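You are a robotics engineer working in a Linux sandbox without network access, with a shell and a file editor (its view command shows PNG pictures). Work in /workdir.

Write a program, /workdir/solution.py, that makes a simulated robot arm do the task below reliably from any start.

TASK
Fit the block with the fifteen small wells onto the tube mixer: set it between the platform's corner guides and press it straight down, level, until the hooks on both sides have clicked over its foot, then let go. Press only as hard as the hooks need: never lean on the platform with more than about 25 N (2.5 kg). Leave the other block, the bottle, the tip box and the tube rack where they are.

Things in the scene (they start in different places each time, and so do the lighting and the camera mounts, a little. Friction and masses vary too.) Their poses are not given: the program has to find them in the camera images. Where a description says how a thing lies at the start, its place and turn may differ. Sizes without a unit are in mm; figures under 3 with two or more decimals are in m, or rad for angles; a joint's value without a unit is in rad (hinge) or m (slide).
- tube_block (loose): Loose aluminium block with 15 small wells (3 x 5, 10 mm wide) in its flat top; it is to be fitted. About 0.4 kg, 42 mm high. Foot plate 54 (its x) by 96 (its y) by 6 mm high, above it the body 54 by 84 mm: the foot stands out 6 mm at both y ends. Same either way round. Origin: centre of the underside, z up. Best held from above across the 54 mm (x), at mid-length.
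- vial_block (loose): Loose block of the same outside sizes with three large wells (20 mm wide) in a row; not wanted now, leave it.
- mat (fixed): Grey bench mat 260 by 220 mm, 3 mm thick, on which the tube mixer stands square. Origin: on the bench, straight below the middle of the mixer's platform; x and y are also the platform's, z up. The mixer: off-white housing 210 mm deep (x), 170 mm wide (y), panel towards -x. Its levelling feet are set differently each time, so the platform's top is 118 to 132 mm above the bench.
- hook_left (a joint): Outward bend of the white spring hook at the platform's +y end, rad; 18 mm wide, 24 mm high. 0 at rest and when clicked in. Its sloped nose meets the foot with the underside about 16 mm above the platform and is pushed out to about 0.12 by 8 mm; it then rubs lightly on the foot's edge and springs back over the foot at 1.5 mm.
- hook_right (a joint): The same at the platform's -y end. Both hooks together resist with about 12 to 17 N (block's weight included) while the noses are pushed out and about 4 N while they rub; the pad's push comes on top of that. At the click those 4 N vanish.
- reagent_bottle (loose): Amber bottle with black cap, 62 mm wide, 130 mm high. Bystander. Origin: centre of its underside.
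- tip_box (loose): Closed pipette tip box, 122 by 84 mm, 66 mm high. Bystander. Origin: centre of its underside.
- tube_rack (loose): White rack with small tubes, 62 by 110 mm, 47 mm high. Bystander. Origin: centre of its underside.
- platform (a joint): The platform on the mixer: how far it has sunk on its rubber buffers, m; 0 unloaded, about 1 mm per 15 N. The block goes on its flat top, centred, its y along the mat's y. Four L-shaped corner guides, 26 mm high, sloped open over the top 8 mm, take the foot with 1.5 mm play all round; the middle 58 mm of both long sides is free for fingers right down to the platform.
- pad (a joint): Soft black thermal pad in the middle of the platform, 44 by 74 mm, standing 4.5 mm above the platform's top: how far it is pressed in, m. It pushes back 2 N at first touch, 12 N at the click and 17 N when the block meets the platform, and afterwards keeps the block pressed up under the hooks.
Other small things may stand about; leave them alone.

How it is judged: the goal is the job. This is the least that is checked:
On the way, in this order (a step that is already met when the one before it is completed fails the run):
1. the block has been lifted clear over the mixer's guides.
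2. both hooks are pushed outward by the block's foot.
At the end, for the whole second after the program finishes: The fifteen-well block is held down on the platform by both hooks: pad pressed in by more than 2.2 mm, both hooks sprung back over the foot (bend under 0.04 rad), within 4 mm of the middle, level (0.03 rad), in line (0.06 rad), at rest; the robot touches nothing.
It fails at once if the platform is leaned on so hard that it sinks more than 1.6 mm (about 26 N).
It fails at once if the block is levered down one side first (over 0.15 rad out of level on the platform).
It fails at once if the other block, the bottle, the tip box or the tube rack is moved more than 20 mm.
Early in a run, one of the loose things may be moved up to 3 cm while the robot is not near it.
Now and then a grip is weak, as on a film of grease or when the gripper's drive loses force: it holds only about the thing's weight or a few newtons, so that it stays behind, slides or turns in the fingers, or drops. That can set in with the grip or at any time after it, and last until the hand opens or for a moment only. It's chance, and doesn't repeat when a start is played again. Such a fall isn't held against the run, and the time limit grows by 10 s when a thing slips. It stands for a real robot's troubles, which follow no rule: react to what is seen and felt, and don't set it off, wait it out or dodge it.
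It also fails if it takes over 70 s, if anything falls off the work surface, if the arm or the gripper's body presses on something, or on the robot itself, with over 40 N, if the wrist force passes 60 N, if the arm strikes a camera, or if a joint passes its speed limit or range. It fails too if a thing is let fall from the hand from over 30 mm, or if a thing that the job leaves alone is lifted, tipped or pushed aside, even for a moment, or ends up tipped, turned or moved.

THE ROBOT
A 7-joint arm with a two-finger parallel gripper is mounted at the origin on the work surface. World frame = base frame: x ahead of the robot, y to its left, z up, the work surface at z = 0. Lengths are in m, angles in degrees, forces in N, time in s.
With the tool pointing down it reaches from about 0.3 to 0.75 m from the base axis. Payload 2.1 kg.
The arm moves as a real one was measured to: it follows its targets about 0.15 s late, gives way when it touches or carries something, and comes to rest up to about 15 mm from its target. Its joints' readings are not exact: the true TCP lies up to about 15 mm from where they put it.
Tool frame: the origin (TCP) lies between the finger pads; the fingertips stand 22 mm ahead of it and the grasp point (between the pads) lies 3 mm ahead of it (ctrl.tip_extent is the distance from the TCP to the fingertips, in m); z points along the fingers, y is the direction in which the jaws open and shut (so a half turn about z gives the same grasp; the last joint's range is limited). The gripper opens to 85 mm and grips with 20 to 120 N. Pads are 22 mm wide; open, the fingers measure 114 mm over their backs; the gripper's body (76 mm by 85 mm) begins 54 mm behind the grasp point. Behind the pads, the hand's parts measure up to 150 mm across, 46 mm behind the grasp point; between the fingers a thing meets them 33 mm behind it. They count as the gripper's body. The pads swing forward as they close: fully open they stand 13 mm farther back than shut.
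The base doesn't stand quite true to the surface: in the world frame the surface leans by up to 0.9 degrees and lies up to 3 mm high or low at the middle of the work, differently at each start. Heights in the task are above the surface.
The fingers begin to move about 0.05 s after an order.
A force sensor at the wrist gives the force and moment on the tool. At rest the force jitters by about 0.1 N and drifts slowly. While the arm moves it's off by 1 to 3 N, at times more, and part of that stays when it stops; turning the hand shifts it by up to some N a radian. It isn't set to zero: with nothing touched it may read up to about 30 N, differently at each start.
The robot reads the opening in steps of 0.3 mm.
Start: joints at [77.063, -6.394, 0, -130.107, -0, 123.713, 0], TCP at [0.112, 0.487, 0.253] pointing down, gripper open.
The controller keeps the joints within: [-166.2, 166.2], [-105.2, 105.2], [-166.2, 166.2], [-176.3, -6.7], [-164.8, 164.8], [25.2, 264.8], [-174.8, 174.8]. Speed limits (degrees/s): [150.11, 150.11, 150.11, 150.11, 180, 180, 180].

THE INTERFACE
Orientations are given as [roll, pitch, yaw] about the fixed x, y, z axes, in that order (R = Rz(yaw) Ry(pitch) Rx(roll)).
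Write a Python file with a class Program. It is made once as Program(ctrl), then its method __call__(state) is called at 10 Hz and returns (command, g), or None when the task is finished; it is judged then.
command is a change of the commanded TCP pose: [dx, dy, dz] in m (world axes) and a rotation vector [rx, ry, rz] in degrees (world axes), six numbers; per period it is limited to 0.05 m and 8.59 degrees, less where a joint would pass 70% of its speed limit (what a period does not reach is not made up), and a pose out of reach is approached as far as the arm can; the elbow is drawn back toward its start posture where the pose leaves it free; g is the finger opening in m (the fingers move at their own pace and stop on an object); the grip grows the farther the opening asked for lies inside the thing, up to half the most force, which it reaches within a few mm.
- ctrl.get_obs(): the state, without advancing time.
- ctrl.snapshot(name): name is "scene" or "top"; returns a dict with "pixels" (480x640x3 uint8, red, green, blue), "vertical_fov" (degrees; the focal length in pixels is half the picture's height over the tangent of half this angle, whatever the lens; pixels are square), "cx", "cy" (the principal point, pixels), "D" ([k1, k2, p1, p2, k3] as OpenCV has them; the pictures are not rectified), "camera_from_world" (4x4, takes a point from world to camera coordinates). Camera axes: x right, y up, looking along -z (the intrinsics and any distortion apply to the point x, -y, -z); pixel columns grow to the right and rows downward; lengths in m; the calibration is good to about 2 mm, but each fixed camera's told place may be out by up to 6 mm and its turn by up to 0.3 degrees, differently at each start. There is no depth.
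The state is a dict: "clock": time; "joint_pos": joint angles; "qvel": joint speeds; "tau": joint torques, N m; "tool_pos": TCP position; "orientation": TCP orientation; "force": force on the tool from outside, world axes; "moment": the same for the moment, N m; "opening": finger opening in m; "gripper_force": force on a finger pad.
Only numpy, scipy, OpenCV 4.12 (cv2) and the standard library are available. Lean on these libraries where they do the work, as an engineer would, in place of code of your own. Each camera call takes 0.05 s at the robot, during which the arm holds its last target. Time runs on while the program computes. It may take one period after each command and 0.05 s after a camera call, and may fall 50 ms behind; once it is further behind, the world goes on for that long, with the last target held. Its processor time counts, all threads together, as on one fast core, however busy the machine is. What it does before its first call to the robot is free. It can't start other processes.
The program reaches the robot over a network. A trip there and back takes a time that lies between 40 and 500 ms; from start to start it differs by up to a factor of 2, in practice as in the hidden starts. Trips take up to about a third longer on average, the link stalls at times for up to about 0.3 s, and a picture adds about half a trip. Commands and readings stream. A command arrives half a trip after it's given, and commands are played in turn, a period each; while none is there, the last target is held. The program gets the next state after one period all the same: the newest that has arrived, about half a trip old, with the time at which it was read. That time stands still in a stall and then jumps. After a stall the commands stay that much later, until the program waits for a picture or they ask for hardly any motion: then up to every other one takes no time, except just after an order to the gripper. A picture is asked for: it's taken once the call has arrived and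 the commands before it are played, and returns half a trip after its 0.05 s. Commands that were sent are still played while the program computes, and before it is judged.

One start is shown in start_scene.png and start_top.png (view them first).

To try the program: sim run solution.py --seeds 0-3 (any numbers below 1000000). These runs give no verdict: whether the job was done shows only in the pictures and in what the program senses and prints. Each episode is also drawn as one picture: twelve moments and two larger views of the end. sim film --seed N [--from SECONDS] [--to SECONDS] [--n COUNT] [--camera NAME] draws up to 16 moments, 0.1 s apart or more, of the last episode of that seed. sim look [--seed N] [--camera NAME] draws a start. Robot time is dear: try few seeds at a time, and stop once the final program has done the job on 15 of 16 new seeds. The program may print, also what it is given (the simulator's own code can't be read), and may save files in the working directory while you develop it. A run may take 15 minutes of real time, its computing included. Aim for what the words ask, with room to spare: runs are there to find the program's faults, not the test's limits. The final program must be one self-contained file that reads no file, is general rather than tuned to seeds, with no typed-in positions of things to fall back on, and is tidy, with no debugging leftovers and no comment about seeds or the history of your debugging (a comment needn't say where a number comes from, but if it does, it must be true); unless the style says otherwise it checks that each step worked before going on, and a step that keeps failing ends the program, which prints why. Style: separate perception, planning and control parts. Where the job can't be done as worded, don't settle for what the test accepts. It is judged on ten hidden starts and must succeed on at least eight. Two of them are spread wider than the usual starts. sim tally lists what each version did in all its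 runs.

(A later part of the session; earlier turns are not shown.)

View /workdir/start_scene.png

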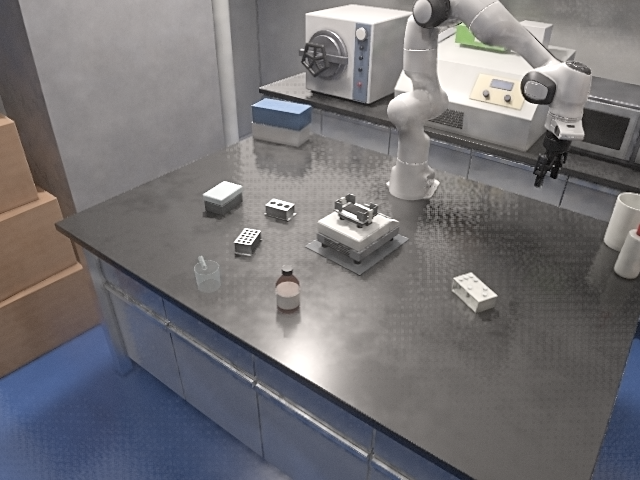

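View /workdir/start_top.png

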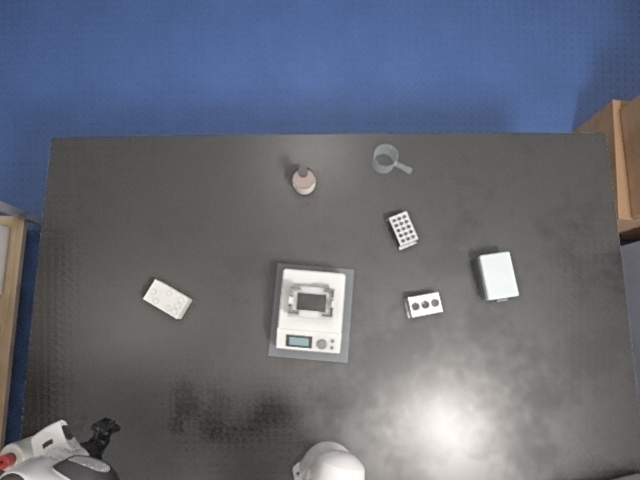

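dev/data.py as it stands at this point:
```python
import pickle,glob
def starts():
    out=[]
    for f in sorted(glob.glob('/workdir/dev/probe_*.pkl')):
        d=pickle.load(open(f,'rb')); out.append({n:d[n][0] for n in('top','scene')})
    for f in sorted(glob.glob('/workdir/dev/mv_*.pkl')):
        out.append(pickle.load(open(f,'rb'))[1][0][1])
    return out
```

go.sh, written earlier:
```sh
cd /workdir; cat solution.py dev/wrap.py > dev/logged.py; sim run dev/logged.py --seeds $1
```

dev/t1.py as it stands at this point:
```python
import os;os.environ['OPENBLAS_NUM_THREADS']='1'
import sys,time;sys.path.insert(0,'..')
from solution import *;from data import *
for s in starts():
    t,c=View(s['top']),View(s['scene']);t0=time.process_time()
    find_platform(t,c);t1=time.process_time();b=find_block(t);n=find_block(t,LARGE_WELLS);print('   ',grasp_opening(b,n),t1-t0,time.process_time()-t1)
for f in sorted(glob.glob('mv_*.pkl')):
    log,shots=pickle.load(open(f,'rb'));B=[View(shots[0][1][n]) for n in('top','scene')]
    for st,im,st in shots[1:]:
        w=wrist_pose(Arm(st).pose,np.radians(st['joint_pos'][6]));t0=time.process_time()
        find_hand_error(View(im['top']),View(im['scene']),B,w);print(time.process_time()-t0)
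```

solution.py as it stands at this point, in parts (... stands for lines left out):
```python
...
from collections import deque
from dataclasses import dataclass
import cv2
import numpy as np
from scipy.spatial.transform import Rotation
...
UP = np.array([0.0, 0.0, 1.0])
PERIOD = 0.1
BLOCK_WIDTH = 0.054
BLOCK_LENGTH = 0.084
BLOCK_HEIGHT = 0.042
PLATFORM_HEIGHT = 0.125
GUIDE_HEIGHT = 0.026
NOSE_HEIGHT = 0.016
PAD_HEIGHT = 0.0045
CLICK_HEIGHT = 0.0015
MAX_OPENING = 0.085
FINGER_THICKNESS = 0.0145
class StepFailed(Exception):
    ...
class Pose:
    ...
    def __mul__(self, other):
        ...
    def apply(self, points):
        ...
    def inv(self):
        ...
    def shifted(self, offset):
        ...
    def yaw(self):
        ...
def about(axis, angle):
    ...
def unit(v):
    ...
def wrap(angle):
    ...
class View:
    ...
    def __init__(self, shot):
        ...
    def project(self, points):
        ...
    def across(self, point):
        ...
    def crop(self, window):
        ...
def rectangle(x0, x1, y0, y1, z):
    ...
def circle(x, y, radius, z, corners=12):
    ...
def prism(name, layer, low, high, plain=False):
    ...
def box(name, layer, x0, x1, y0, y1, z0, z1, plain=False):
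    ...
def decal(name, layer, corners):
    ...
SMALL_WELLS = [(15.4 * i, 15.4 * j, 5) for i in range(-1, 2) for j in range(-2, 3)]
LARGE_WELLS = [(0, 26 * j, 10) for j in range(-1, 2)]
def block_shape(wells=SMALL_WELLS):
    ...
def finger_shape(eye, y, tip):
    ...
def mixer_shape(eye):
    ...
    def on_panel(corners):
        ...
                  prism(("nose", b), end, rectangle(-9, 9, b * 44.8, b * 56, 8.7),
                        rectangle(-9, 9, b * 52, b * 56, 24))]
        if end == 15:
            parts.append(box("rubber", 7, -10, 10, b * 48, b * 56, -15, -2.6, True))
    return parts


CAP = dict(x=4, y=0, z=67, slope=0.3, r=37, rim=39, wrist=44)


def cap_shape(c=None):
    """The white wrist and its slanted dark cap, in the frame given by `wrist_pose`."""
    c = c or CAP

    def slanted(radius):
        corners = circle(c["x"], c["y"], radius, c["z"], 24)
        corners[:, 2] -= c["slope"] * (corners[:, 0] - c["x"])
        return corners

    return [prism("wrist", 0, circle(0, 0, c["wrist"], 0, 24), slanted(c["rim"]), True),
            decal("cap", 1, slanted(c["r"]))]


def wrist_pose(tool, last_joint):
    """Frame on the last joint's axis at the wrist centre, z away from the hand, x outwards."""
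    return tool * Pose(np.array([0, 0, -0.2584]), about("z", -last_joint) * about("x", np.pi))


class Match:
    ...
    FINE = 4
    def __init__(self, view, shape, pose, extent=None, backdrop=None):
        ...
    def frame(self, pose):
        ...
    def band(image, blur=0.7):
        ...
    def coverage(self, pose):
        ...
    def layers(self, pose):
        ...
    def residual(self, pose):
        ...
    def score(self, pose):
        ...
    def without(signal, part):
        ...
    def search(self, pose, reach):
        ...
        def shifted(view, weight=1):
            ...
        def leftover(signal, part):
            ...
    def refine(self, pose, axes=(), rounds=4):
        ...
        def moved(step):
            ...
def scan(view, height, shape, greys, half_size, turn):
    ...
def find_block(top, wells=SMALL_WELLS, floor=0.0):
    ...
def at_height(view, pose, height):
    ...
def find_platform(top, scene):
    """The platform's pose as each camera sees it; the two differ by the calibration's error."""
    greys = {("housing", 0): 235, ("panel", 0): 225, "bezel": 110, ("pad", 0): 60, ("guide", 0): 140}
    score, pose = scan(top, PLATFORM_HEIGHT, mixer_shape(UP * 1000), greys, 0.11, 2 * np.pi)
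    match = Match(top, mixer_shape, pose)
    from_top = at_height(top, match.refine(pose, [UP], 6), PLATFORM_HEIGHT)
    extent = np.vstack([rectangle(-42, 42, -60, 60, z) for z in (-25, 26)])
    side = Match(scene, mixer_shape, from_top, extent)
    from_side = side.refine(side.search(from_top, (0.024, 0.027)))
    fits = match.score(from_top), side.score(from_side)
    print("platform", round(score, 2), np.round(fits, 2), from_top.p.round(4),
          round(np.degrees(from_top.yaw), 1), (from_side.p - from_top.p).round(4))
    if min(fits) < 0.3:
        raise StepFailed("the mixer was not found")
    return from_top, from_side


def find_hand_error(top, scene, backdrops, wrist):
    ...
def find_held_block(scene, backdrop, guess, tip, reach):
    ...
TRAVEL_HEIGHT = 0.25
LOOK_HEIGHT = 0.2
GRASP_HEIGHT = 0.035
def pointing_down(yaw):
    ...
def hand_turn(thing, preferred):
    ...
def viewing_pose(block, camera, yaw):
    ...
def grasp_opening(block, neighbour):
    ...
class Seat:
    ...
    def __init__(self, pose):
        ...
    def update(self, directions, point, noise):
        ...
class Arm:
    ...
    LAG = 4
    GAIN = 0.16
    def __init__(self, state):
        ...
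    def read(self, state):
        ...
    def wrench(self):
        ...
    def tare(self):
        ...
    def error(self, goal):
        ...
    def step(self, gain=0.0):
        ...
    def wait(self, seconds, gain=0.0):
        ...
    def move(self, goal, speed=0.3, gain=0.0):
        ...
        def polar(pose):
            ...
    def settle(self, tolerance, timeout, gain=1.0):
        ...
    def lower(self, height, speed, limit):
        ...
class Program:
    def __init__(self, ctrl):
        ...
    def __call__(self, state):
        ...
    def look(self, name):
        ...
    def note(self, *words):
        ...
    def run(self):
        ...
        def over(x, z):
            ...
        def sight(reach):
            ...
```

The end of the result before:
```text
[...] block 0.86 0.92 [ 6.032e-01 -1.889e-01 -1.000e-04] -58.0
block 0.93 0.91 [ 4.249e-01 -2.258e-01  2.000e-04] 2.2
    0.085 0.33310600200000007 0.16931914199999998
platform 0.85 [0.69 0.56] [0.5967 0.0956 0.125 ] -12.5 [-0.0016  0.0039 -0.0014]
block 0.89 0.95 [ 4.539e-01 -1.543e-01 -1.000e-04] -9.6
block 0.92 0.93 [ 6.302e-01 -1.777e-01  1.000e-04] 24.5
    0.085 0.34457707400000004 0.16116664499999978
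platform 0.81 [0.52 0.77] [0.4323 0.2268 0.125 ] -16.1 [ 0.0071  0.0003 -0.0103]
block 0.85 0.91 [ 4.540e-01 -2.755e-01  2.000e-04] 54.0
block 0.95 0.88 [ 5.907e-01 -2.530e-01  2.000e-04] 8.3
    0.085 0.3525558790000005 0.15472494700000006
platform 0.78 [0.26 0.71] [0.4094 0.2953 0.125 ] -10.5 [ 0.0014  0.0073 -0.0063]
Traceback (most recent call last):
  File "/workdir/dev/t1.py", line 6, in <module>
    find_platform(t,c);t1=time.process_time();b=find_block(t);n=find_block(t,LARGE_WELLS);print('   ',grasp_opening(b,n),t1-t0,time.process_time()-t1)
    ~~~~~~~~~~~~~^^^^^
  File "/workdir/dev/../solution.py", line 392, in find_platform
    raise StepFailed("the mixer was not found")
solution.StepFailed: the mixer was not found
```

```bash
cd /workdir/dev; sed -i 's/match.refine(pose, \[UP\], 6), PLATFORM/match.refine(match.search(pose, (0.012, 0.012)), [UP], 6), PLATFORM/' ../solution.py; python3 t1.py | grep -v "^block 0.9"
```

```text
platform 0.89 [0.65 0.73] [0.4377 0.2099 0.125 ] 15.4 [ 0.0051 -0.0092 -0.0013]
    0.085 0.382087126 0.2289624790000001
platform 0.86 [0.66 0.61] [0.5861 0.0628 0.125 ] -16.8 [-0.0088  0.0011  0.0096]
    0.085 0.49366155599999995 0.23655865399999998
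platform 0.86 [0.66 0.65] [0.5348 0.0892 0.125 ] -7.7 [ 0.0028 -0.0039 -0.0005]
    0.085 0.3885274220000001 0.22292192499999963
platform 0.83 [0.71 0.77] [0.4986 0.2073 0.125 ] -3.9 [ 0.001  -0.0027  0.0005]
    0.085 0.35775910600000005 0.16932078399999995
platform 0.82 [0.65 0.68] [0.5589 0.182  0.125 ] -9.1 [-0.0014  0.0062 -0.0026]
    0.085 0.37764399999999965 0.16706457300000022
platform 0.83 [0.69 0.71] [0.5854 0.0676 0.125 ] -14.8 [-0.0024 -0.003   0.0058]
block 0.84 0.84 [ 5.722e-01 -2.022e-01 -1.000e-04] 65.3
    0.0757211884710789 0.3208010159999999 0.1624618980000001
platform 0.84 [0.63 0.67] [0.5059 0.2213 0.125 ] 9.4 [-0.0047  0.0037  0.004 ]
    0.085 0.34833014100000037 0.15753771199999989
platform 0.83 [0.6  0.78] [0.4269 0.3041 0.125 ] 9.7 [ 0.0018  0.0036 -0.005 ]
block 0.86 0.92 [ 6.032e-01 -1.889e-01 -1.000e-04] -58.0
    0.085 0.31806033099999986 0.16878535399999972
platform 0.85 [0.69 0.56] [0.5967 0.0956 0.125 ] -12.5 [-0.0016  0.0039 -0.0014]
block 0.89 0.95 [ 4.539e-01 -1.543e-01 -1.000e-04] -9.6
    0.085 0.37983355600000035 0.1500539629999995
platform 0.81 [0.52 0.77] [0.4326 0.2273 0.125 ] -16.0 [ 0.0071 -0.0001 -0.0101]
block 0.85 0.91 [ 4.540e-01 -2.755e-01  2.000e-04] 54.0
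    0.085 0.312643617 0.15565086999999966
platform 0.78 [0.56 0.73] [0.4104 0.3019 0.125 ] -11.0 [ 0.0026  0.0016 -0.0047]
block 0.87 0.92 [ 4.039e-01 -2.488e-01 -3.000e-04] 84.0
    0.085 0.357185383 0.15684617800000034
platform 0.88 [0.68 0.65] [0.5487 0.0813 0.125 ] -8.2 [-0.0032  0.0013  0.0031]
block 0.87 0.91 [ 4.923e-01 -2.566e-01 -2.000e-04] -86.1
    0.085 0.2958921210000005 0.1578551199999998
platform 0.83 [0.68 0.63] [0.5106 0.1056 0.125 ] -15.6 [ 0.0007  0.0018 -0.0025]
    0.085 0.3068958900000007 0.15909652899999926
platform 0.8 [0.61 0.78] [0.4994 0.1995 0.125 ] 12.8 [ 0.002  -0.0008 -0.0022]
block 0.89 0.9 [ 6.723e-01 -1.470e-01 -1.000e-04] 1.2
    0.085 0.36302518600000067 0.17483147999999993
platform 0.84 [0.63 0.67] [0.5862 0.1571 0.125 ] -5.3 [-0.0018  0.0086 -0.0044]
    0.085 0.4873596080000011 0.24578606099999867
platform 0.85 [0.65 0.6 ] [0.5804 0.0429 0.125 ] -4.6 [ 0.01   -0.0088 -0.0047]
block 0.88 0.95 [ 0.3982 -0.2127  0.    ] 63.9
    0.085 0.41089251500000046 0.24170885100000028
platform 0.85 [0.62 0.62] [0.5173 0.2024 0.125 ] -14.1 [-0.0006  0.0076 -0.0044]
    0.085 0.3868322459999991 0.15933914000000016
platform 0.85 [0.67 0.66] [0.5077 0.0961 0.125 ] 2.9 [ 0.0015  0.0039 -0.0051]
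    0.085 0.3005109570000002 0.16517737599999904
cap 0.25 [-0.0001 -0.0033]
cap 0.35 [0.012  0.0016]
0.1173516879999994
cap 0.31 [-0.0002 -0.004 ]
cap 0.33 [0.0123 0.0016]
0.11073582699999918
cap 0.16 [-0.0019 -0.0039]
cap 0.16 [0.005  0.0004]
0.18473622199999973
cap 0.18 [0.001  0.0006]
cap 0.36 [ 0.0063 -0.0054]
0.11234880599999997
cap 0.27 [0.001 0.   ]
cap 0.37 [ 0.0061 -0.0054]
0.11000223499999962
cap 0.14 [0.0048 0.0028]
cap 0.17 [-0.0009  0.0026]
0.18714365499999985
```

```bash
cd /workdir; bash dev/go.sh 2-3
```

```text
seed 2: ran (44.06 s, 1.07 s of it while the program computed)
  peaks (forces smoothed over 0.04 s; joint_speed as a share of its limit): {'wrist_N': 21.11, 'joint_speed': 0.3}
  printed:
    platform 0.85 [0.62 0.62] [0.5173 0.2024 0.125 ] -14.1 [-0.0006  0.0076 -0.0044]
    block 0.94 0.87 [ 0.6353 -0.1625  0.    ] -67.9
    block 0.93 0.93 [ 0.4804 -0.1871 -0.    ] 15.4
      0.5 s: seen
    cap 0.23 [-0.0006 -0.0044]
    cap 0.48 [0.0126 0.0034]
    block 0.69 0.6 [5.188e-01 5.099e-01 1.000e-04] -1.7
    block 0.67 0.6 [5.189e-01 5.099e-01 1.000e-04] -1.6
      5.4 s: looked [0.0043 0.0007 0.0008] 0.063
     11.7 s: above
     12.8 s: down True
     13.8 s: shut 0.040341 10.239084125496447
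     18.1 s: sight 0.36 [ 0.0077 -0.0212] [0.5178 0.1977 0.1004] [0.0126 0.0035 0.0889]
     19.7 s: touching
     23.1 s: touched False [0.4962 0.1864 0.0842]
     23.6 s: sight -0.13 [-0.0058 -0.0115] [0.5037 0.195  0.0833] [0.031  0.0067 0.0243]
     27.6 s: sight -0.31 [ 0.0001 -0.0117] [0.5094 0.1984 0.0812] [-0.0069 -0.0061  0.0383]
     29.5 s: pressing
     37.6 s: pressed [ 0.      0.0002 -0.0087]
    /workdir/dev/runs/215265868.pkl
seed 3: ran (6.9 s, 0.77 s of it while the program computed)
  peaks (forces smoothed over 0.04 s; joint_speed as a share of its limit): {'wrist_N': 1.25, 'joint_speed': 0.35}
  printed:
    platform 0.85 [0.67 0.66] [0.5077 0.0961 0.125 ] 2.9 [ 0.0015  0.0039 -0.0051]
    block 0.91 0.92 [ 6.244e-01 -1.990e-01 -3.000e-04] 1.0
    block 0.91 0.95 [ 4.682e-01 -2.506e-01  2.000e-04] 25.9
      0.5 s: seen
    cap 0.25 [-0.0006 -0.0016]
    cap 0.5 [ 0.0034 -0.0025]
    block 0.7 0.4 [5.740e-01 1.116e-01 2.000e-04] 2.5
    block 0.67 0.26 [4.852e-01 4.703e-01 1.000e-04] -22.4
    Traceback (most recent call last):
      File "/workdir/dev/logged.py", line 698, in __call__
        try: r=_P.__call__(s,st)
               ~~~~~~~~~~~^^^^^^
      File "/workdir/dev/logged.py", line 576, in __call__
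        return next(self.steps, None)
      File "/workdir/dev/logged.py", line 603, in run
        arm.jaws = grasp_opening(block, neighbour)
                   ~~~~~~~~~~~~~^^^^^^^^^^^^^^^^^^
      File "/workdir/dev/logged.py", line 448, in grasp_opening
        points = (block.inv() * neighbour).apply(outline)
                  ^^^^^^^^^
    AttributeError: 'NoneType' object has no attribute 'inv'
    /workdir/dev/runs/215233366.pkl
seed 2 drawn, picture: /workdir/pics/film_20_2.png
seed 3 drawn, picture: /workdir/pics/film_20_3.png
2 run
```

```bash
cd /workdir/dev; cat > shots.py <<'E'
import pickle,sys,cv2,numpy as np
L,S,N=pickle.load(open(sys.argv[1],'rb'));ids=list(map(int,sys.argv[2:])) or range(len(S))
r=[S[i][2]['pixels'] for i in ids];r+=[0*r[0]]*(-len(r)%3)
cv2.imwrite('a.png',np.vstack([np.hstack(r[i:i+3]) for i in range(0,len(r),3)])[...,::-1])
E
python3 shots.py runs/215265868.pkl 0 2 3 4 5 6
```

View /workdir/dev/a.png

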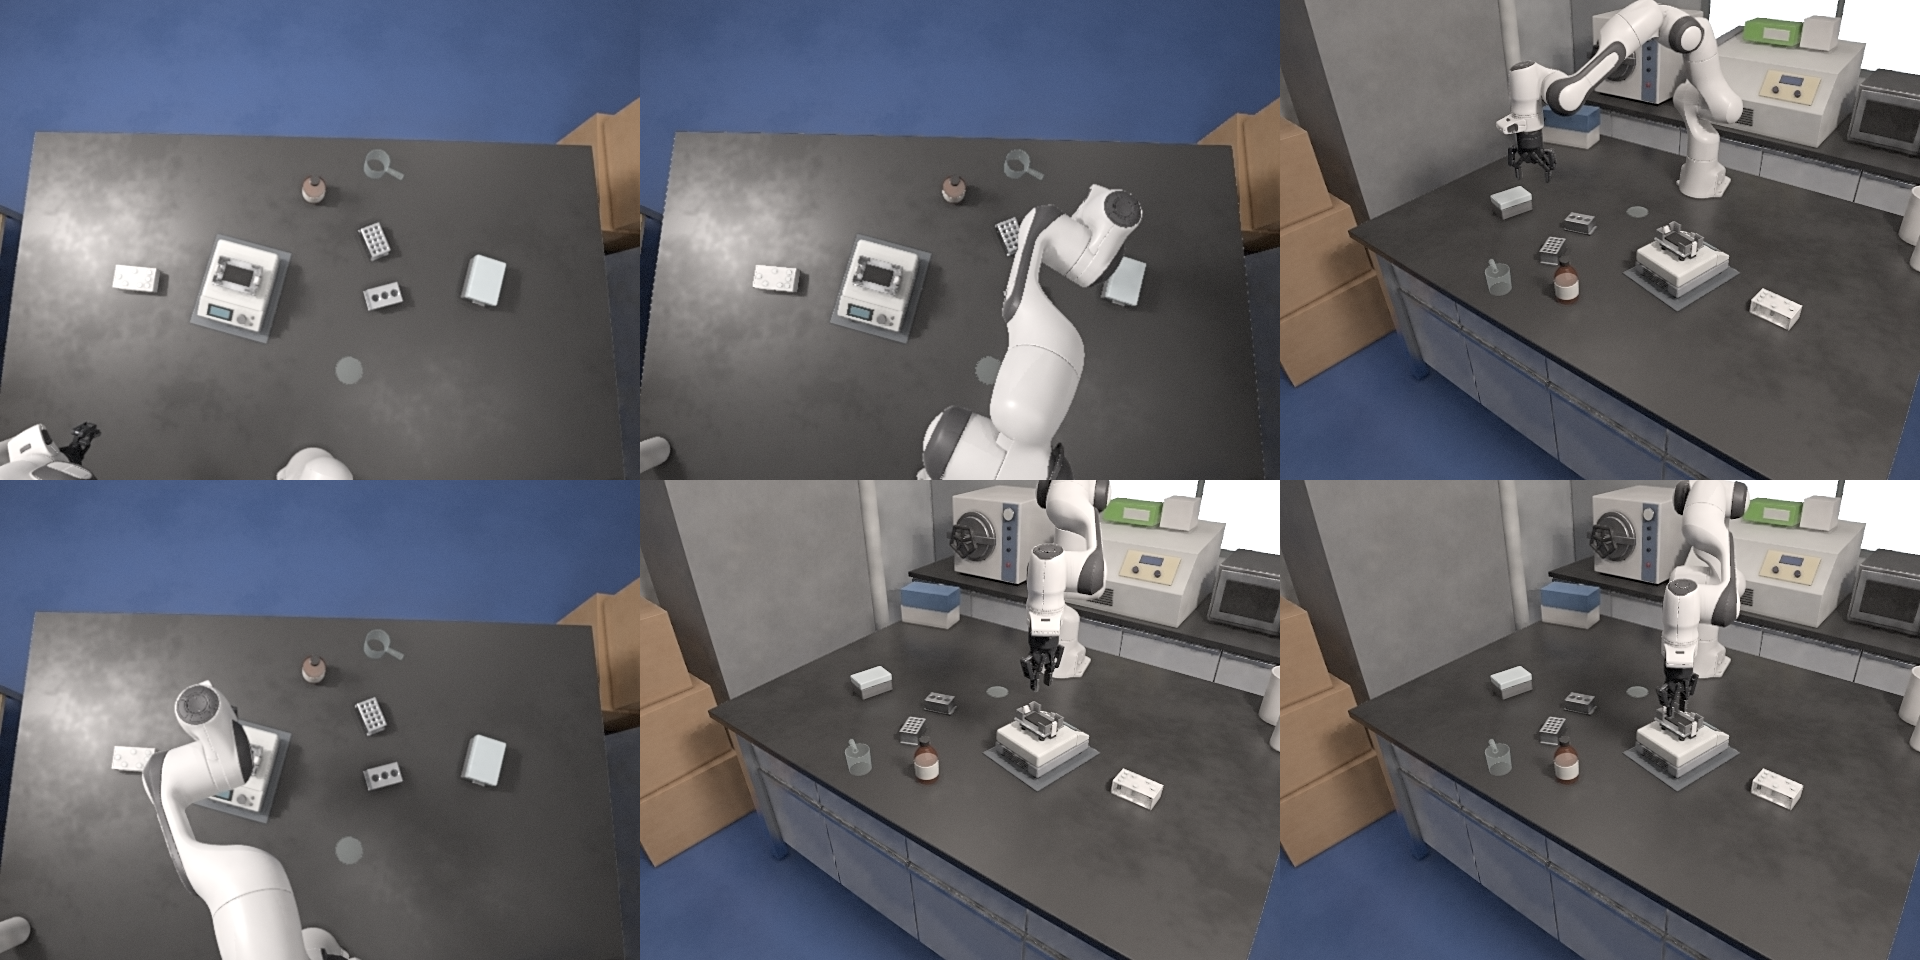

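```bash
cd /workdir/dev; python3 - <<'E'
s=open('../solution.py').read()
s=s.replace('''CAP = dict(x=4, y=0, z=67, slope=0.3, r=37, rim=39, wrist=44)''','''CAP = dict(x=4, z=67, slope=0.3, r=37, ry=37, rim=2, wrist=44, wz=20, arm=36, az=55, az2=40)''')
a=s.index('    def slanted(radius)');b=s.index('def wrist_pose')
s=s[:a]+'''    def slanted(rim):
        corners = circle(0, 0, 1, 0, 24) * [c["r"] + rim, c["ry"] + rim, 0]
        corners[:, 2] = -c["slope"] * corners[:, 0]
        return corners + [c["x"], 0, c["z"]]

    neck = rectangle(-130, -10, -c["arm"], c["arm"], c["az"])
    neck[[0, 3], 2] = c["az2"]
    return [prism("wrist", 0, rectangle(-130, -10, -44, 44, -20), neck, True),
            prism("wrist", 0, circle(0, 0, c["wrist"], -40, 24), circle(0, 0, c["wrist"], c["wz"], 24), True),
            prism("wrist", 0, circle(0, 0, c["wrist"], c["wz"], 24), slanted(c["rim"]), True),
            decal("cap", 1, slanted(0))]


'''+s[b:]
open('../solution.py','w').write(s)
E
cat > capfit.py <<'E'
import os;os.environ['OPENBLAS_NUM_THREADS']='1'
import sys,time;sys.path.insert(0,'..')
from solution import *;from data import *
D=[]
for f in sorted(glob.glob('mv_*.pkl')):
    log,shots=pickle.load(open(f,'rb'))
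    for st,im,st in shots[1:]:
        for n in('top','scene'): D.append((View(im[n]),View(shots[0][1][n]),st,n,f))
for f in sorted(glob.glob('runs/*.pkl')):
    L,S,N=pickle.load(open(f,'rb'));B={s[1]:View(s[2]) for s in S[:2]}
    for s in S[2:4]: D.append((View(s[2]),B[s[1]],s[3],s[1],f))
g=dict(CAP);ext=np.vstack([circle(4,0,38,z) for z in(58,72)])
W=[wrist_pose(Arm(d[2]).pose,np.radians(d[2]['joint_pos'][6])) for d in D];P=list(W)
mk=lambda d,g,p:Match(d[0],lambda e:cap_shape(g),p,ext,d[1])
for it in range(10):
    H=0;b=0;sc=[]
    for i,d in enumerate(D):
        m=mk(d,g,P[i])
        if it==0:P[i]=m.search(P[i],(.022,.022))
        P[i]=p=m.refine(P[i]);m=mk(d,g,p);r=m.residual(p);sc.append(m.score(p));w=(1+(r/.7)**2)**-.5
        st={k:(.02 if k=='slope' else .7) for k in g}
        J=np.array([(mk(d,{**g,k:g[k]+st[k]},p).residual(p)-mk(d,{**g,k:g[k]-st[k]},p).residual(p))/2*w for k in g]).T
        Q=np.array([(m.residual(p.shifted(v*.0008))-m.residual(p.shifted(-v*.0008)))*w for v in d[0].across(p.p)]).T
        J=J-Q@np.linalg.lstsq(Q,J,rcond=None)[0];H=H+J.T@J;b=b+J.T@(r*w)
    e=-np.linalg.solve(H+3*np.eye(len(g)),b);g={k:g[k]+st[k]*float(np.clip(2*x,-3,3)) for k,x in zip(g,e)};print(np.mean(sc),{k:round(v,2) for k,v in g.items()})
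R=[]
for d,w,p,s in zip(D,W,P,sc):
    print(d[3],d[4][-10:],round(s,2),(d[0].across(p.p)@(p.p-w.p)*1e3).round(1))
    m=mk(d,g,p);l=m.layers(p);A=m.band(l,.8);k=np.linalg.lstsq(A,m.target,rcond=None)[0];im=d[0].crop(m.window);y=l@k
    R.append(np.vstack([cv2.resize(x,(220,220)) for x in(im,y-y.mean()+im.mean())]))
cv2.imwrite('a.png',np.clip(np.vstack([np.hstack(R[:8]),np.hstack(R[8:16])]),0,255).astype(np.uint8))
E
python3 capfit.py
cat > tr.py <<'E'
import pickle,sys,numpy as np
from scipy.spatial.transform import Rotation as Ro
np.set_printoptions(precision=1,suppress=True,linewidth=200,floatmode='fixed',sign=' ')
L,S,N=pickle.load(open(sys.argv[1],'rb'));t0,t1=float(sys.argv[2]),float(sys.argv[3]);k=int(sys.argv[4]) if len(sys.argv)>4 else 1
f=lambda a:' '.join('%6.1f'%x for x in a)
print('t | pos or block-seat | err | roterr | bias | F | M(cNm) | open grip')
for i,l in enumerate(L):
    st=l['st']
    if not t0<=st['clock']<=t1: continue
    for j,n in N:
        if j==i:print('   ##',n)
    if i%k:continue
    R=Ro.from_euler('xyz',st['orientation'],degrees=True);p=st['tool_pos'];Q=Ro.identity()
    if l['seat'] and l['hold']:
        Q=Ro.from_rotvec(l['seat'][1]).inv();p=Q.apply(p+R.apply(l['hold'][0])-l['seat'][0])
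    w=np.r_[st['force'],st['moment']]-l['zero']
    print('%5.1f'%st['clock'],f(p*1e3),'|',f(Q.apply(st['tool_pos']-l['goal'][0])*1e3),'|',f(Q.apply((R*Ro.from_rotvec(l['goal'][1]).inv()).as_rotvec(degrees=True))),'|',f(Q.apply(l['bias'][:3])*1e3),'|',f(Q.apply(w[:3])),'|',f(Q.apply(w[3:])*100),'| %.1f %.0f'%(st['opening']*1e3,st['gripper_force']))
E
python3 tr.py runs/215265868.pkl 9 38 3
```

View /workdir/dev/a.png

```text
0.3989586421895688 {'x': 3.78, 'z': 67.08, 'slope': 0.3, 'r': 35.85, 'ry': 35.78, 'rim': 1.33, 'wrist': 45.09, 'wz': 20.19, 'arm': 35.73, 'az': 55.19, 'az2': 39.73}
0.5281357916549017 {'x': 2.95, 'z': 66.75, 'slope': 0.28, 'r': 34.9, 'ry': 34.34, 'rim': 1.64, 'wrist': 45.8, 'wz': 20.63, 'arm': 35.09, 'az': 55.86, 'az2': 40.05}
0.6362697666244227 {'x': 2.23, 'z': 66.52, 'slope': 0.25, 'r': 34.35, 'ry': 33.78, 'rim': 1.63, 'wrist': 46.22, 'wz': 20.94, 'arm': 35.1, 'az': 56.93, 'az2': 39.87}
0.6807791547794291 {'x': 1.46, 'z': 66.31, 'slope': 0.24, 'r': 34.07, 'ry': 33.86, 'rim': 1.4, 'wrist': 46.14, 'wz': 21.89, 'arm': 35.56, 'az': 58.16, 'az2': 39.96}
0.7063897067359091 {'x': 0.82, 'z': 65.64, 'slope': 0.23, 'r': 34.02, 'ry': 33.87, 'rim': 1.37, 'wrist': 45.87, 'wz': 22.78, 'arm': 35.25, 'az': 59.59, 'az2': 39.85}
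0.7194331251890209 {'x': 0.38, 'z': 65.37, 'slope': 0.22, 'r': 33.91, 'ry': 33.89, 'rim': 1.33, 'wrist': 45.64, 'wz': 23.7, 'arm': 35.28, 'az': 60.35, 'az2': 40.08}
0.7217425812793635 {'x': 0.26, 'z': 64.99, 'slope': 0.22, 'r': 33.83, 'ry': 33.87, 'rim': 1.24, 'wrist': 45.32, 'wz': 25.54, 'arm': 34.93, 'az': 61.13, 'az2': 40.37}
0.7306838656933362 {'x': 0.17, 'z': 64.92, 'slope': 0.22, 'r': 33.83, 'ry': 33.9, 'rim': 1.29, 'wrist': 45.07, 'wz': 26.78, 'arm': 34.6, 'az': 62.0, 'az2': 40.21}
0.7328073347452596 {'x': 0.18, 'z': 65.02, 'slope': 0.22, 'r': 33.8, 'ry': 33.87, 'rim': 1.28, 'wrist': 44.9, 'wz': 27.88, 'arm': 34.28, 'az': 62.48, 'az2': 40.12}
0.7349591998320137 {'x': -0.14, 'z': 65.11, 'slope': 0.22, 'r': 33.79, 'ry': 33.87, 'rim': 1.26, 'wrist': 44.72, 'wz': 28.39, 'arm': 33.96, 'az': 62.89, 'az2': 39.98}
top 023781.pkl 0.73 [-0.2 -7.1]
scene 023781.pkl 0.77 [4.4 3.6]
top 023781.pkl 0.83 [-0.  -7.1]
scene 023781.pkl 0.74 [4.6 3.5]
top 023781.pkl 0.66 [-1.4 -6.7]
scene 023781.pkl 0.57 [3.3 3.1]
top 327904.pkl 0.73 [ 3.4 -2.6]
scene 327904.pkl 0.79 [-1.2 -3. ]
top 327904.pkl 0.86 [ 3.4 -2.6]
scene 327904.pkl 0.79 [-1.7 -2.7]
top 327904.pkl 0.62 [ 1.6 -2.4]
scene 327904.pkl 0.59 [-1.  -2.1]
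top 233366.pkl 0.85 [ 3.2 -3.3]
scene 233366.pkl 0.77 [-1.  -3.2]
top 265868.pkl 0.71 [ 0.3 -7.3]
scene 265868.pkl 0.75 [5.3 3.8]
t | pos or block-seat | err | roterr | bias | F | M(cNm) | open grip
  9.0  626.2  302.5  135.6 |   27.5  -83.7   16.0 |    1.0    1.3   -7.7 |    0.0    0.0    0.0 |   -1.2   -2.2   -6.9 |    0.5    5.7   -3.3 | 63.1 0
  9.3  597.4  370.0  125.3 |   29.7  -68.3   14.0 |    0.8    1.4   -6.5 |    0.0    0.0    0.0 |    0.0   -2.3   -6.9 |    0.1    6.4   -3.4 | 63.1 0
  9.6  566.4  426.6  116.2 |   25.9  -50.3   11.4 |    0.6    1.4   -5.0 |    0.0    0.0    0.0 |   -0.5   -2.3   -7.6 |    1.2    7.2   -3.4 | 63.1 0
 10.0  533.8  475.9  107.9 |   12.3  -25.0    7.3 |    0.6    1.4   -2.7 |    0.0    0.0    0.0 |   -0.2   -2.7   -6.7 |    1.0    8.5   -3.9 | 63.1 0
 10.2  513.1  503.6  103.1 |   -1.5   -5.6    3.9 |    0.6    1.5   -0.8 |    0.0    0.0    0.0 |   -0.8   -2.5   -6.8 |    1.1    8.8   -3.8 | 63.1 0
 10.6  502.1  517.9  100.3 |  -12.4    8.7    1.1 |    0.5    1.4    0.6 |    0.0    0.0    0.0 |   -0.2   -1.4   -7.1 |    0.4    8.7   -2.1 | 63.1 0
 10.8  503.6  517.6  100.0 |  -11.0    8.4    0.8 |    0.2    1.0    0.7 |    3.8   -3.8   -0.4 |   -0.3   -2.2   -6.9 |   -1.0    6.8   -3.0 | 63.1 0
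 11.1  506.6  514.7   99.4 |   -8.0    5.5    0.3 |   -0.3    0.5    0.6 |    7.7   -7.1   -0.6 |   -0.5   -1.5   -7.2 |   -0.4    8.8   -2.6 | 63.1 0
 11.4  511.6  511.1   99.2 |   -2.9    1.8    0.0 |   -0.5   -0.1    0.2 |    9.8   -8.4   -0.7 |   -0.2   -1.3   -6.8 |   -0.7   10.0   -2.8 | 63.1 0
   ## above
 11.7  515.1  509.2   99.2 |    0.5   -0.0    8.0 |   -0.4   -0.3   -0.3 |   10.0   -8.6   -0.7 |    0.1    0.0    0.3 |    0.1    0.5   -0.2 | 63.1 0
 12.1  516.0  508.9   97.4 |    1.5   -0.3   18.3 |   -0.2   -0.2   -0.7 |    9.4   -8.5   -0.7 |    0.2   -0.3    0.6 |   -0.0    0.2   -0.1 | 63.1 0
 12.3  515.8  509.5   84.1 |    1.2    0.2   16.9 |   -0.1   -0.1   -0.9 |    8.8   -8.5   -0.7 |    0.5   -0.2    0.3 |    0.0    0.0    0.8 | 63.1 0
 12.6  515.4  510.1   72.7 |    0.8    0.8   17.5 |   -0.0   -0.0   -0.9 |    8.3   -8.8   -0.7 |   -0.0   -0.7    0.6 |   -0.3   -0.0   -0.1 | 63.1 0
   ## down True
 13.0  516.2  510.4   67.6 |    1.7    1.1   16.4 |    0.1   -0.2   -0.6 |    8.2   -8.9   -0.7 |   -1.2   -1.9    9.4 |  -43.2   15.2   -6.2 | 63.1 5
 13.2  525.5  510.1   70.8 |   10.9    0.9   19.6 |    0.7   -1.5   -0.4 |    8.2   -8.9   -0.7 |    2.6   -0.8   17.9 |   -0.6  -41.9   -1.4 | 40.7 9
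 13.6  525.4  510.3   70.8 |   10.9    1.0   19.6 |    0.7   -1.5   -0.3 |    8.2   -8.9   -0.7 |    2.1   -4.0   20.3 | -101.5  -60.6   -6.7 | 40.3 10
   ## shut 0.040341 10.239084125496447
 13.8  525.4  510.3   70.8 |   10.9    1.0   16.3 |    0.6   -1.5   -0.3 |    8.2   -8.9   -0.7 |    2.0   -4.1   20.6 | -100.4  -50.6   -7.5 | 40.3 10
 14.2  525.4  510.4   70.9 |   10.8    1.1  -25.2 |    0.6   -1.5   -0.3 |    8.2   -8.9   -0.7 |    2.3   -3.8   19.0 |  -98.1  -51.9   -5.6 | 40.0 9
 14.4  522.8  513.7   72.5 |    8.3    4.5  -89.6 |    1.0   -1.4   -0.1 |    8.2   -8.9   -0.7 |    0.1   -0.7   -1.1 |   -4.1    5.8   -0.1 | 40.0 0
 14.8  524.4  519.5  129.5 |    9.9   10.3  -93.6 |    1.8   -2.0   -0.2 |    8.2   -8.9   -0.7 |    0.5   -0.2    1.1 |   -3.4    3.4   -0.5 | 40.0 0
 15.0  521.8  516.1  199.7 |    7.3    6.9  -50.3 |    1.7   -1.9   -0.2 |    8.2   -8.9   -0.7 |   -0.5   -1.0    0.6 |   -5.5    4.3   -0.5 | 40.0 0
 15.3  521.0  514.9  242.6 |   -4.5   44.5  -11.1 |    1.6   -1.8    1.2 |    8.2   -8.9   -0.7 |   -0.2    0.4    1.5 |   -4.1    4.0   -0.0 | 40.0 0
 15.7  528.7  504.3  248.1 |  -12.5  123.4  -14.0 |    0.9   -1.9    4.2 |    8.2   -8.9   -0.7 |    0.0    1.7    0.4 |   11.8    8.8    1.7 | 40.0 0
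 16.0  555.2  424.9  255.2 |   12.2  142.4  -16.6 |   -0.7   -0.7    5.2 |    8.2   -8.9   -0.7 |    2.7    0.5    0.8 |    5.6   -2.1   -0.4 | 40.0 0
 16.2  561.1  330.5  267.1 |   27.3  117.6  -11.9 |   -1.3    0.5    4.7 |    8.2   -8.9   -0.7 |    0.6   -0.5    0.2 |    1.9   -2.8    0.5 | 40.0 0
 16.6  549.2  234.5  276.4 |   18.7   37.3   -2.3 |   -1.0    0.9    1.6 |    8.2   -8.9   -0.7 |    0.3   -1.9   -0.3 |   -4.6   -1.3    0.1 | 40.0 0
 16.8  536.9  200.5  280.7 |    6.4    3.2   17.8 |   -0.5    0.8   -0.0 |    8.2   -8.9   -0.7 |   -0.3   -1.5    0.1 |   -4.7    1.8    1.0 | 40.0 0
 17.1  531.8  198.1  272.8 |    1.3    0.8   12.0 |   -0.2    0.5   -0.1 |    8.2   -8.9   -0.7 |   -0.3   -0.1    0.2 |    3.1   -0.3   -0.6 | 40.0 0
   ## sight 0.36 [ 0.0077 -0.0212] [0.5178 0.1977 0.1004] [0.0126 0.0035 0.0889]
 17.4  530.3  198.1  261.6 |   -0.2    0.9    1.7 |   -0.2    0.4   -0.0 |    8.1   -9.2   -1.3 |    0.2   -0.1   -0.8 |    2.7    1.5   -0.2 | 40.0 0
 18.4  531.2  198.3  260.9 |   -0.5    2.0   11.5 |   -0.1    0.3   -0.0 |    7.7   -9.7   -1.3 |   -0.0   -0.2    0.4 |    2.6    0.2   -0.6 | 40.0 0
 18.7  530.8  197.1  255.9 |   -2.6    2.3   22.4 |   -0.0    0.2   -0.1 |    7.7  -10.0   -1.3 |    0.3    0.0    0.4 |    3.1   -0.1   -0.3 | 40.0 0
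 19.0  531.6  195.5  243.2 |   -3.3    1.8   23.0 |   -0.1    0.1   -0.2 |    8.1  -10.0   -1.3 |    0.1    0.3   -0.1 |    2.0    1.5    0.6 | 40.0 0
 19.4  534.2  193.9  226.7 |   -1.1    0.5    9.6 |   -0.1   -0.0   -0.1 |    8.3   -9.9   -1.3 |    0.1   -0.3    0.3 |    3.0    0.9   -1.0 | 40.0 0
 19.6  535.0  192.9  218.8 |   -0.2   -0.5    1.8 |   -0.1   -0.1   -0.0 |    8.3   -9.8   -1.6 |    0.2   -0.6   -0.2 |    2.3    2.2    1.2 | 40.0 0
   ## touching
 19.9  535.8  193.2  216.5 |    0.5   -0.1    3.1 |   -0.1   -0.1    0.0 |    8.1   -9.7   -1.6 |   -0.2    0.2    0.2 |    0.2    1.4    0.8 | 40.0 0
 20.2  535.7  193.3  216.3 |    0.4    0.0    6.5 |   -0.0   -0.1    0.0 |    7.9   -9.7   -1.6 |    0.1    0.2    0.3 |   -0.6   -0.2    0.3 | 40.0 0
 20.6  535.3  193.3  212.6 |    0.0   -0.0    6.4 |   -0.0   -0.0    0.0 |    7.8   -9.6   -1.6 |   -0.0   -0.0    0.0 |    0.1    1.4    0.8 | 40.0 0
 20.8  535.2  193.3  209.1 |   -0.0   -0.0    6.5 |   -0.0    0.0    0.0 |    7.8   -9.6   -1.6 |   -0.2   -0.1    0.3 |    0.0   -0.6   -0.2 | 40.0 0
 21.1  535.2  193.4  205.6 |   -0.1    0.0    6.6 |    0.0    0.0    0.0 |    7.8   -9.6   -1.6 |   -0.2    0.0    0.3 |   -0.6   -0.6   -0.3 | 40.0 0
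 21.4  535.2  193.4  201.9 |   -0.1    0.1    6.5 |    0.0    0.0    0.0 |    7.9   -9.7   -1.6 |   -0.1   -0.1    0.1 |   -0.4   -0.2   -0.1 | 40.0 0
 21.8  535.2  193.5  198.2 |   -0.1    0.1    6.4 |    0.0    0.0    0.0 |    7.9   -9.7   -1.6 |   -0.3   -0.1    0.4 |    0.0   -0.0   -0.3 | 40.0 0
 22.1  535.2  193.5  194.6 |   -0.0    0.2    6.3 |    0.1    0.0    0.0 |    7.9   -9.8   -1.6 |    0.2   -0.3    0.4 |   -1.0   -0.3    0.3 | 40.0 0
 22.3  535.2  193.5  191.2 |   -0.0    0.2    6.5 |    0.1    0.0    0.0 |    7.9   -9.9   -1.6 |    0.1    0.0    0.5 |   -0.3    0.3    0.1 | 40.0 0
 22.6  535.2  193.6  187.4 |   -0.0    0.2    6.3 |    0.1    0.0    0.0 |    8.0  -10.0   -1.6 |   -0.3   -0.1    0.4 |   -1.1    0.5    0.5 | 40.0 0
 22.9  535.2  193.6  183.9 |   -0.1    0.2    3.8 |    0.1    0.0    0.0 |    8.0  -10.1   -2.4 |   -0.0    0.0    0.2 |   -0.8   -0.7   -0.4 | 40.0 0
   ## touched False [0.4962 0.1864 0.0842]
 23.2  535.2  193.6  180.4 |   -0.0    0.0   -1.0 |    0.0    0.0    0.0 |    8.0  -10.1   -2.7 |    0.1    0.1    0.4 |    0.2   -0.4   -0.2 | 40.0 0
   ## sight -0.13 [-0.0058 -0.0115] [0.5037 0.195  0.0833] [0.031  0.0067 0.0243]
 23.8  535.4  193.8  179.2 |    7.2    1.6   -6.9 |    0.1   -0.0    0.0 |    7.9  -10.3   -2.1 |   -0.4   -0.0    0.5 |   -1.3   -0.7   -1.4 | 40.0 0
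 24.1  535.2  194.3  179.3 |   14.1    3.7  -11.6 |    0.2    0.0    0.1 |    7.1  -10.6   -0.6 |    0.2    0.2    0.2 |   -0.6   -1.0   -0.6 | 40.0 0
 24.4  530.6  194.1  184.6 |   16.3    1.7   -6.2 |    0.3   -0.3    0.2 |    3.6  -12.1    2.2 |   -0.1   -0.2   -0.0 |   -0.4    0.2    0.7 | 40.0 0
 24.7  521.8  193.2  189.5 |   17.2   -1.6   -1.3 |    0.4   -0.3    0.4 |    1.2  -13.1    3.1 |    0.1   -0.4   -0.4 |   -1.4   -1.4   -0.2 | 40.0 0
 25.0  508.5  194.5  190.7 |    4.8   -0.4   -0.2 |    0.4   -0.0    1.0 |    0.6  -13.3    3.3 |   -0.0    0.7   -0.5 |   -0.6    2.4   -0.5 | 40.0 0
 25.3  501.8  194.1  192.2 |   -1.9   -0.9    1.4 |    0.4    0.1    1.2 |    1.1  -13.1    2.9 |   -0.2    0.1   -0.3 |   -0.6    0.9    0.2 | 40.0 0
 25.6  501.7  194.0  192.2 |   -2.0   -1.0    1.3 |    0.4    0.1    1.2 |    2.0  -12.6    2.3 |   -0.1    0.1   -0.1 |   -0.6    0.5    0.7 | 40.0 0
 25.9  501.6  194.1  192.2 |   -2.0   -0.9    1.3 |    0.4    0.1    0.8 |    3.0  -12.1    1.7 |    0.2   -0.0    0.1 |   -1.2    0.3   -0.2 | 40.0 0
 26.2  501.4  194.6  192.2 |   -2.2   -0.4    1.3 |    0.4    0.1    0.2 |    4.0  -11.9    1.0 |   -0.1    0.0    0.2 |   -0.6    0.1    0.1 | 40.0 0
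 26.4  501.4  194.8  192.2 |   -2.3   -0.2    1.3 |    0.4    0.1   -0.1 |    5.1  -11.7    0.4 |   -0.1   -0.1   -0.3 |   -0.9    0.4   -0.8 | 40.0 0
 26.8  501.2  195.1  192.2 |   -2.4    0.1    1.3 |    0.4    0.1   -0.5 |    6.3  -11.8   -0.2 |   -0.0   -0.3    0.1 |   -0.3   -0.4   -0.1 | 40.0 0
 27.1  501.2  195.1  192.2 |   -2.4    0.1    1.3 |    0.3    0.1   -0.5 |    7.5  -11.8   -0.9 |   -0.2   -0.2   -0.1 |    0.8    0.4   -0.9 | 40.0 0
   ## sight -0.31 [ 0.0001 -0.0117] [0.5094 0.1984 0.0812] [-0.0069 -0.0061  0.0383]
 28.1  501.3  194.1  190.9 |   -7.2   -3.8    1.8 |   -0.0    0.1   -0.2 |    8.6  -11.4   -0.9 |    0.0    0.2    0.3 |   -0.4   -0.9   -0.3 | 40.0 0
 28.4  501.5  194.5  190.5 |   -7.9   -3.9    1.7 |   -0.0    0.1   -0.1 |    9.0  -11.3   -0.9 |   -0.2   -0.1    0.4 |   -0.4    2.1    0.5 | 40.0 0
 28.7  506.8  197.4  188.4 |   -2.6   -1.1   -0.4 |   -0.0    0.1   -0.0 |   10.0  -10.9   -0.9 |    0.3   -0.2    0.3 |   -0.4   -1.5   -0.6 | 40.0 0
 29.0  507.4  197.6  188.5 |   -2.0   -0.8   -0.3 |   -0.0    0.1   -0.0 |   11.1  -10.4   -0.6 |   -0.0   -0.1    0.2 |   -0.6   -0.6    0.2 | 40.0 0
 29.3  508.4  198.0  189.0 |   -1.0   -0.5    0.2 |    0.0   -0.0   -0.0 |   11.7  -10.1   -0.7 |   -0.3   -0.3    0.0 |    0.8   -0.8   -0.5 | 40.0 0
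   ## pressing
 29.6    0.0   -0.1   36.2 |   -0.0   -0.1    2.2 |    0.0   -0.0   -0.0 |   14.0   -6.8   -0.7 |   -0.2    0.1   -0.0 |   -0.3   -0.7    0.8 | 40.0 0
 29.9    0.2    0.1   35.7 |    0.1    0.1    4.7 |    0.0   -0.0   -0.0 |   13.9   -6.9   -0.7 |   -0.3   -0.2   -0.1 |   -0.0   -0.4    0.9 | 40.0 0
 30.2   -0.3   -0.2   32.3 |   -0.1   -0.0    4.3 |   -0.1    0.2    0.0 |   13.9   -6.8   -0.7 |   -0.2    0.2   -0.2 |   -0.4    0.4    1.4 | 40.0 0
 30.5    0.2    0.1   29.6 |    0.4    0.3    4.6 |   -0.1    0.2    0.0 |   13.8   -6.9   -0.7 |   -0.1   -0.1    0.2 |   -0.7   -0.5   -0.4 | 40.0 0
 30.6    0.5    0.4   28.3 |    0.7    0.5    6.3 |   -0.1    0.2    0.0 |   13.5   -7.1   -0.7 |   -0.3   -0.0   -0.0 |    0.2    0.2    0.6 | 40.0 0
 31.1    1.2    0.8   25.3 |    1.4    1.0    6.3 |   -0.1    0.1    0.0 |   12.8   -7.6   -0.7 |    0.1    0.0   -0.0 |   -0.2   -0.3   -0.4 | 40.0 0
 31.4    1.6    1.1   23.4 |    1.8    1.3    7.4 |   -0.1    0.1    0.0 |   12.1   -8.1   -0.7 |    0.2    0.1    0.2 |   -0.9    0.4   -0.4 | 40.0 0
 31.7    1.9    1.3   20.1 |    2.0    1.4    7.1 |   -0.1    0.1    0.0 |   11.1   -8.8   -0.7 |   -0.1    0.1    0.1 |    0.3   -1.5   -0.3 | 40.0 0
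 32.0    1.1    0.8   17.0 |    1.2    0.8    7.0 |   -0.1    0.1    0.0 |   10.4   -9.3   -0.7 |   -0.1    0.2   -0.2 |    0.1   -0.7    1.0 | 40.0 0
 32.3    0.2    0.1   14.1 |    0.3    0.2    7.1 |   -0.0    0.0    0.0 |   10.1   -9.5   -0.7 |    0.3    0.3   -0.1 |   -0.7    0.8    0.2 | 40.0 0
 32.6   -0.5   -0.4   11.2 |   -0.5   -0.4    7.2 |    0.0   -0.0    0.0 |   10.2   -9.4   -0.7 |   -0.1   -0.1    0.0 |    0.5   -0.3   -0.3 | 40.0 0
 32.9   -0.8   -0.6    8.2 |   -0.9   -0.6    7.2 |    0.0   -0.1    0.0 |   10.6   -9.1   -0.7 |   -0.2    0.2   -0.1 |   -0.1    0.8    1.2 | 40.0 0
 33.2   -0.7   -0.5    5.1 |   -0.8   -0.5    7.1 |    0.0   -0.1    0.0 |   11.0   -8.9   -0.7 |    0.1    0.1   -0.2 |    0.3   -0.0   -0.1 | 40.0 0
 33.5   -0.4   -0.3    2.1 |   -0.4   -0.3    7.1 |    0.0   -0.1   -0.0 |   11.2   -8.7   -0.7 |   -0.2    0.2    0.3 |   -0.6   -0.2    1.0 | 40.0 0
 33.8   -0.1   -0.1   -0.7 |   -0.1   -0.1    7.3 |    0.0   -0.0   -0.0 |   11.4   -8.6   -0.7 |   -0.4    0.1    0.1 |   -0.8   -0.4    0.5 | 40.0 0
 34.1    0.0    0.0   -2.5 |    0.0    0.0    8.5 |   -0.0   -0.0   -0.0 |   11.4   -8.6   -0.7 |   -0.6   -0.3    2.1 |  -12.8   17.6   -0.3 | 40.0 1
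 34.4    0.0    0.0   -3.3 |    0.0    0.0   10.7 |   -0.0   -0.0   -0.0 |   11.3   -8.6   -0.7 |   -1.1   -0.4    4.1 |  -18.5   26.2   -0.1 | 40.0 2
 34.7    0.1    0.1   -4.0 |    0.1    0.1   13.0 |    0.0   -0.1   -0.0 |   11.1   -8.7   -0.7 |   -1.5   -0.6    5.7 |  -24.0   33.8   -1.3 | 40.0 3
 35.0    0.1    0.1   -5.0 |    0.2    0.1   15.0 |    0.1   -0.1   -0.1 |   10.6   -8.9   -0.7 |   -2.4   -1.2    8.4 |  -32.5   42.3   -1.4 | 40.0 4
 35.3    0.1    0.2   -5.8 |    0.3    0.2   17.2 |    0.1   -0.2   -0.0 |   10.0   -9.0   -0.7 |   -2.3   -1.2   10.1 |  -38.5   45.2   -1.3 | 40.0 5
 35.6    0.2    0.3   -6.6 |    0.5    0.2   19.4 |    0.2   -0.3   -0.0 |    9.3   -9.3   -0.7 |   -2.3   -1.4   12.0 |  -41.1   42.4   -2.4 | 40.0 6
 35.9    0.2    0.3   -7.4 |    0.6    0.3   20.9 |    0.2   -0.4   -0.0 |    8.6   -9.6   -0.7 |   -1.9   -1.5   13.9 |  -44.8   37.7   -2.0 | 40.0 7
 36.2    0.2    0.3   -8.2 |    0.7    0.4   21.8 |    0.2   -0.5   -0.0 |    7.8   -9.9   -0.7 |   -2.2   -1.5   16.0 |  -47.6   31.4   -2.5 | 40.0 8
 36.5    0.1    0.3   -8.4 |    0.8    0.4   22.6 |    0.2   -0.5    0.0 |    7.0  -10.3   -0.7 |   -2.3   -1.7   17.7 |  -49.1   24.7   -3.7 | 40.0 9
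 36.8    0.1    0.3   -8.6 |    1.0    0.5   23.0 |    0.2   -0.4    0.0 |    6.1  -10.8   -0.7 |   -2.0   -1.6   18.9 |  -47.4   15.5   -3.2 | 40.0 9
 37.1    0.0    0.3   -8.7 |    1.1    0.6   23.1 |    0.2   -0.4    0.0 |    5.2  -11.2   -0.7 |   -1.6   -1.7   19.8 |  -45.4    7.1   -1.8 | 40.0 10
 37.4    0.0    0.2   -8.7 |    1.2    0.6   23.1 |    0.2   -0.4    0.0 |    4.4  -11.7   -0.7 |   -1.3   -1.3   20.0 |  -42.2   -2.9   -1.9 | 40.0 10
   ## pressed [ 0.      0.0002 -0.0087]
 37.6   -0.0    0.2   -8.7 |    1.2    0.6   18.3 |    0.2   -0.4    0.0 |    4.2  -11.9   -0.7 |   -1.0   -1.3   20.0 |  -37.1  -10.4   -2.1 | 40.0 10
 38.0   -0.0    0.2   -8.7 |    1.2    0.6   11.0 |    0.2   -0.4    0.0 |    4.2  -11.9   -0.7 |   -0.9   -1.0   20.2 |  -32.7  -17.9   -1.1 | 40.0 10
```

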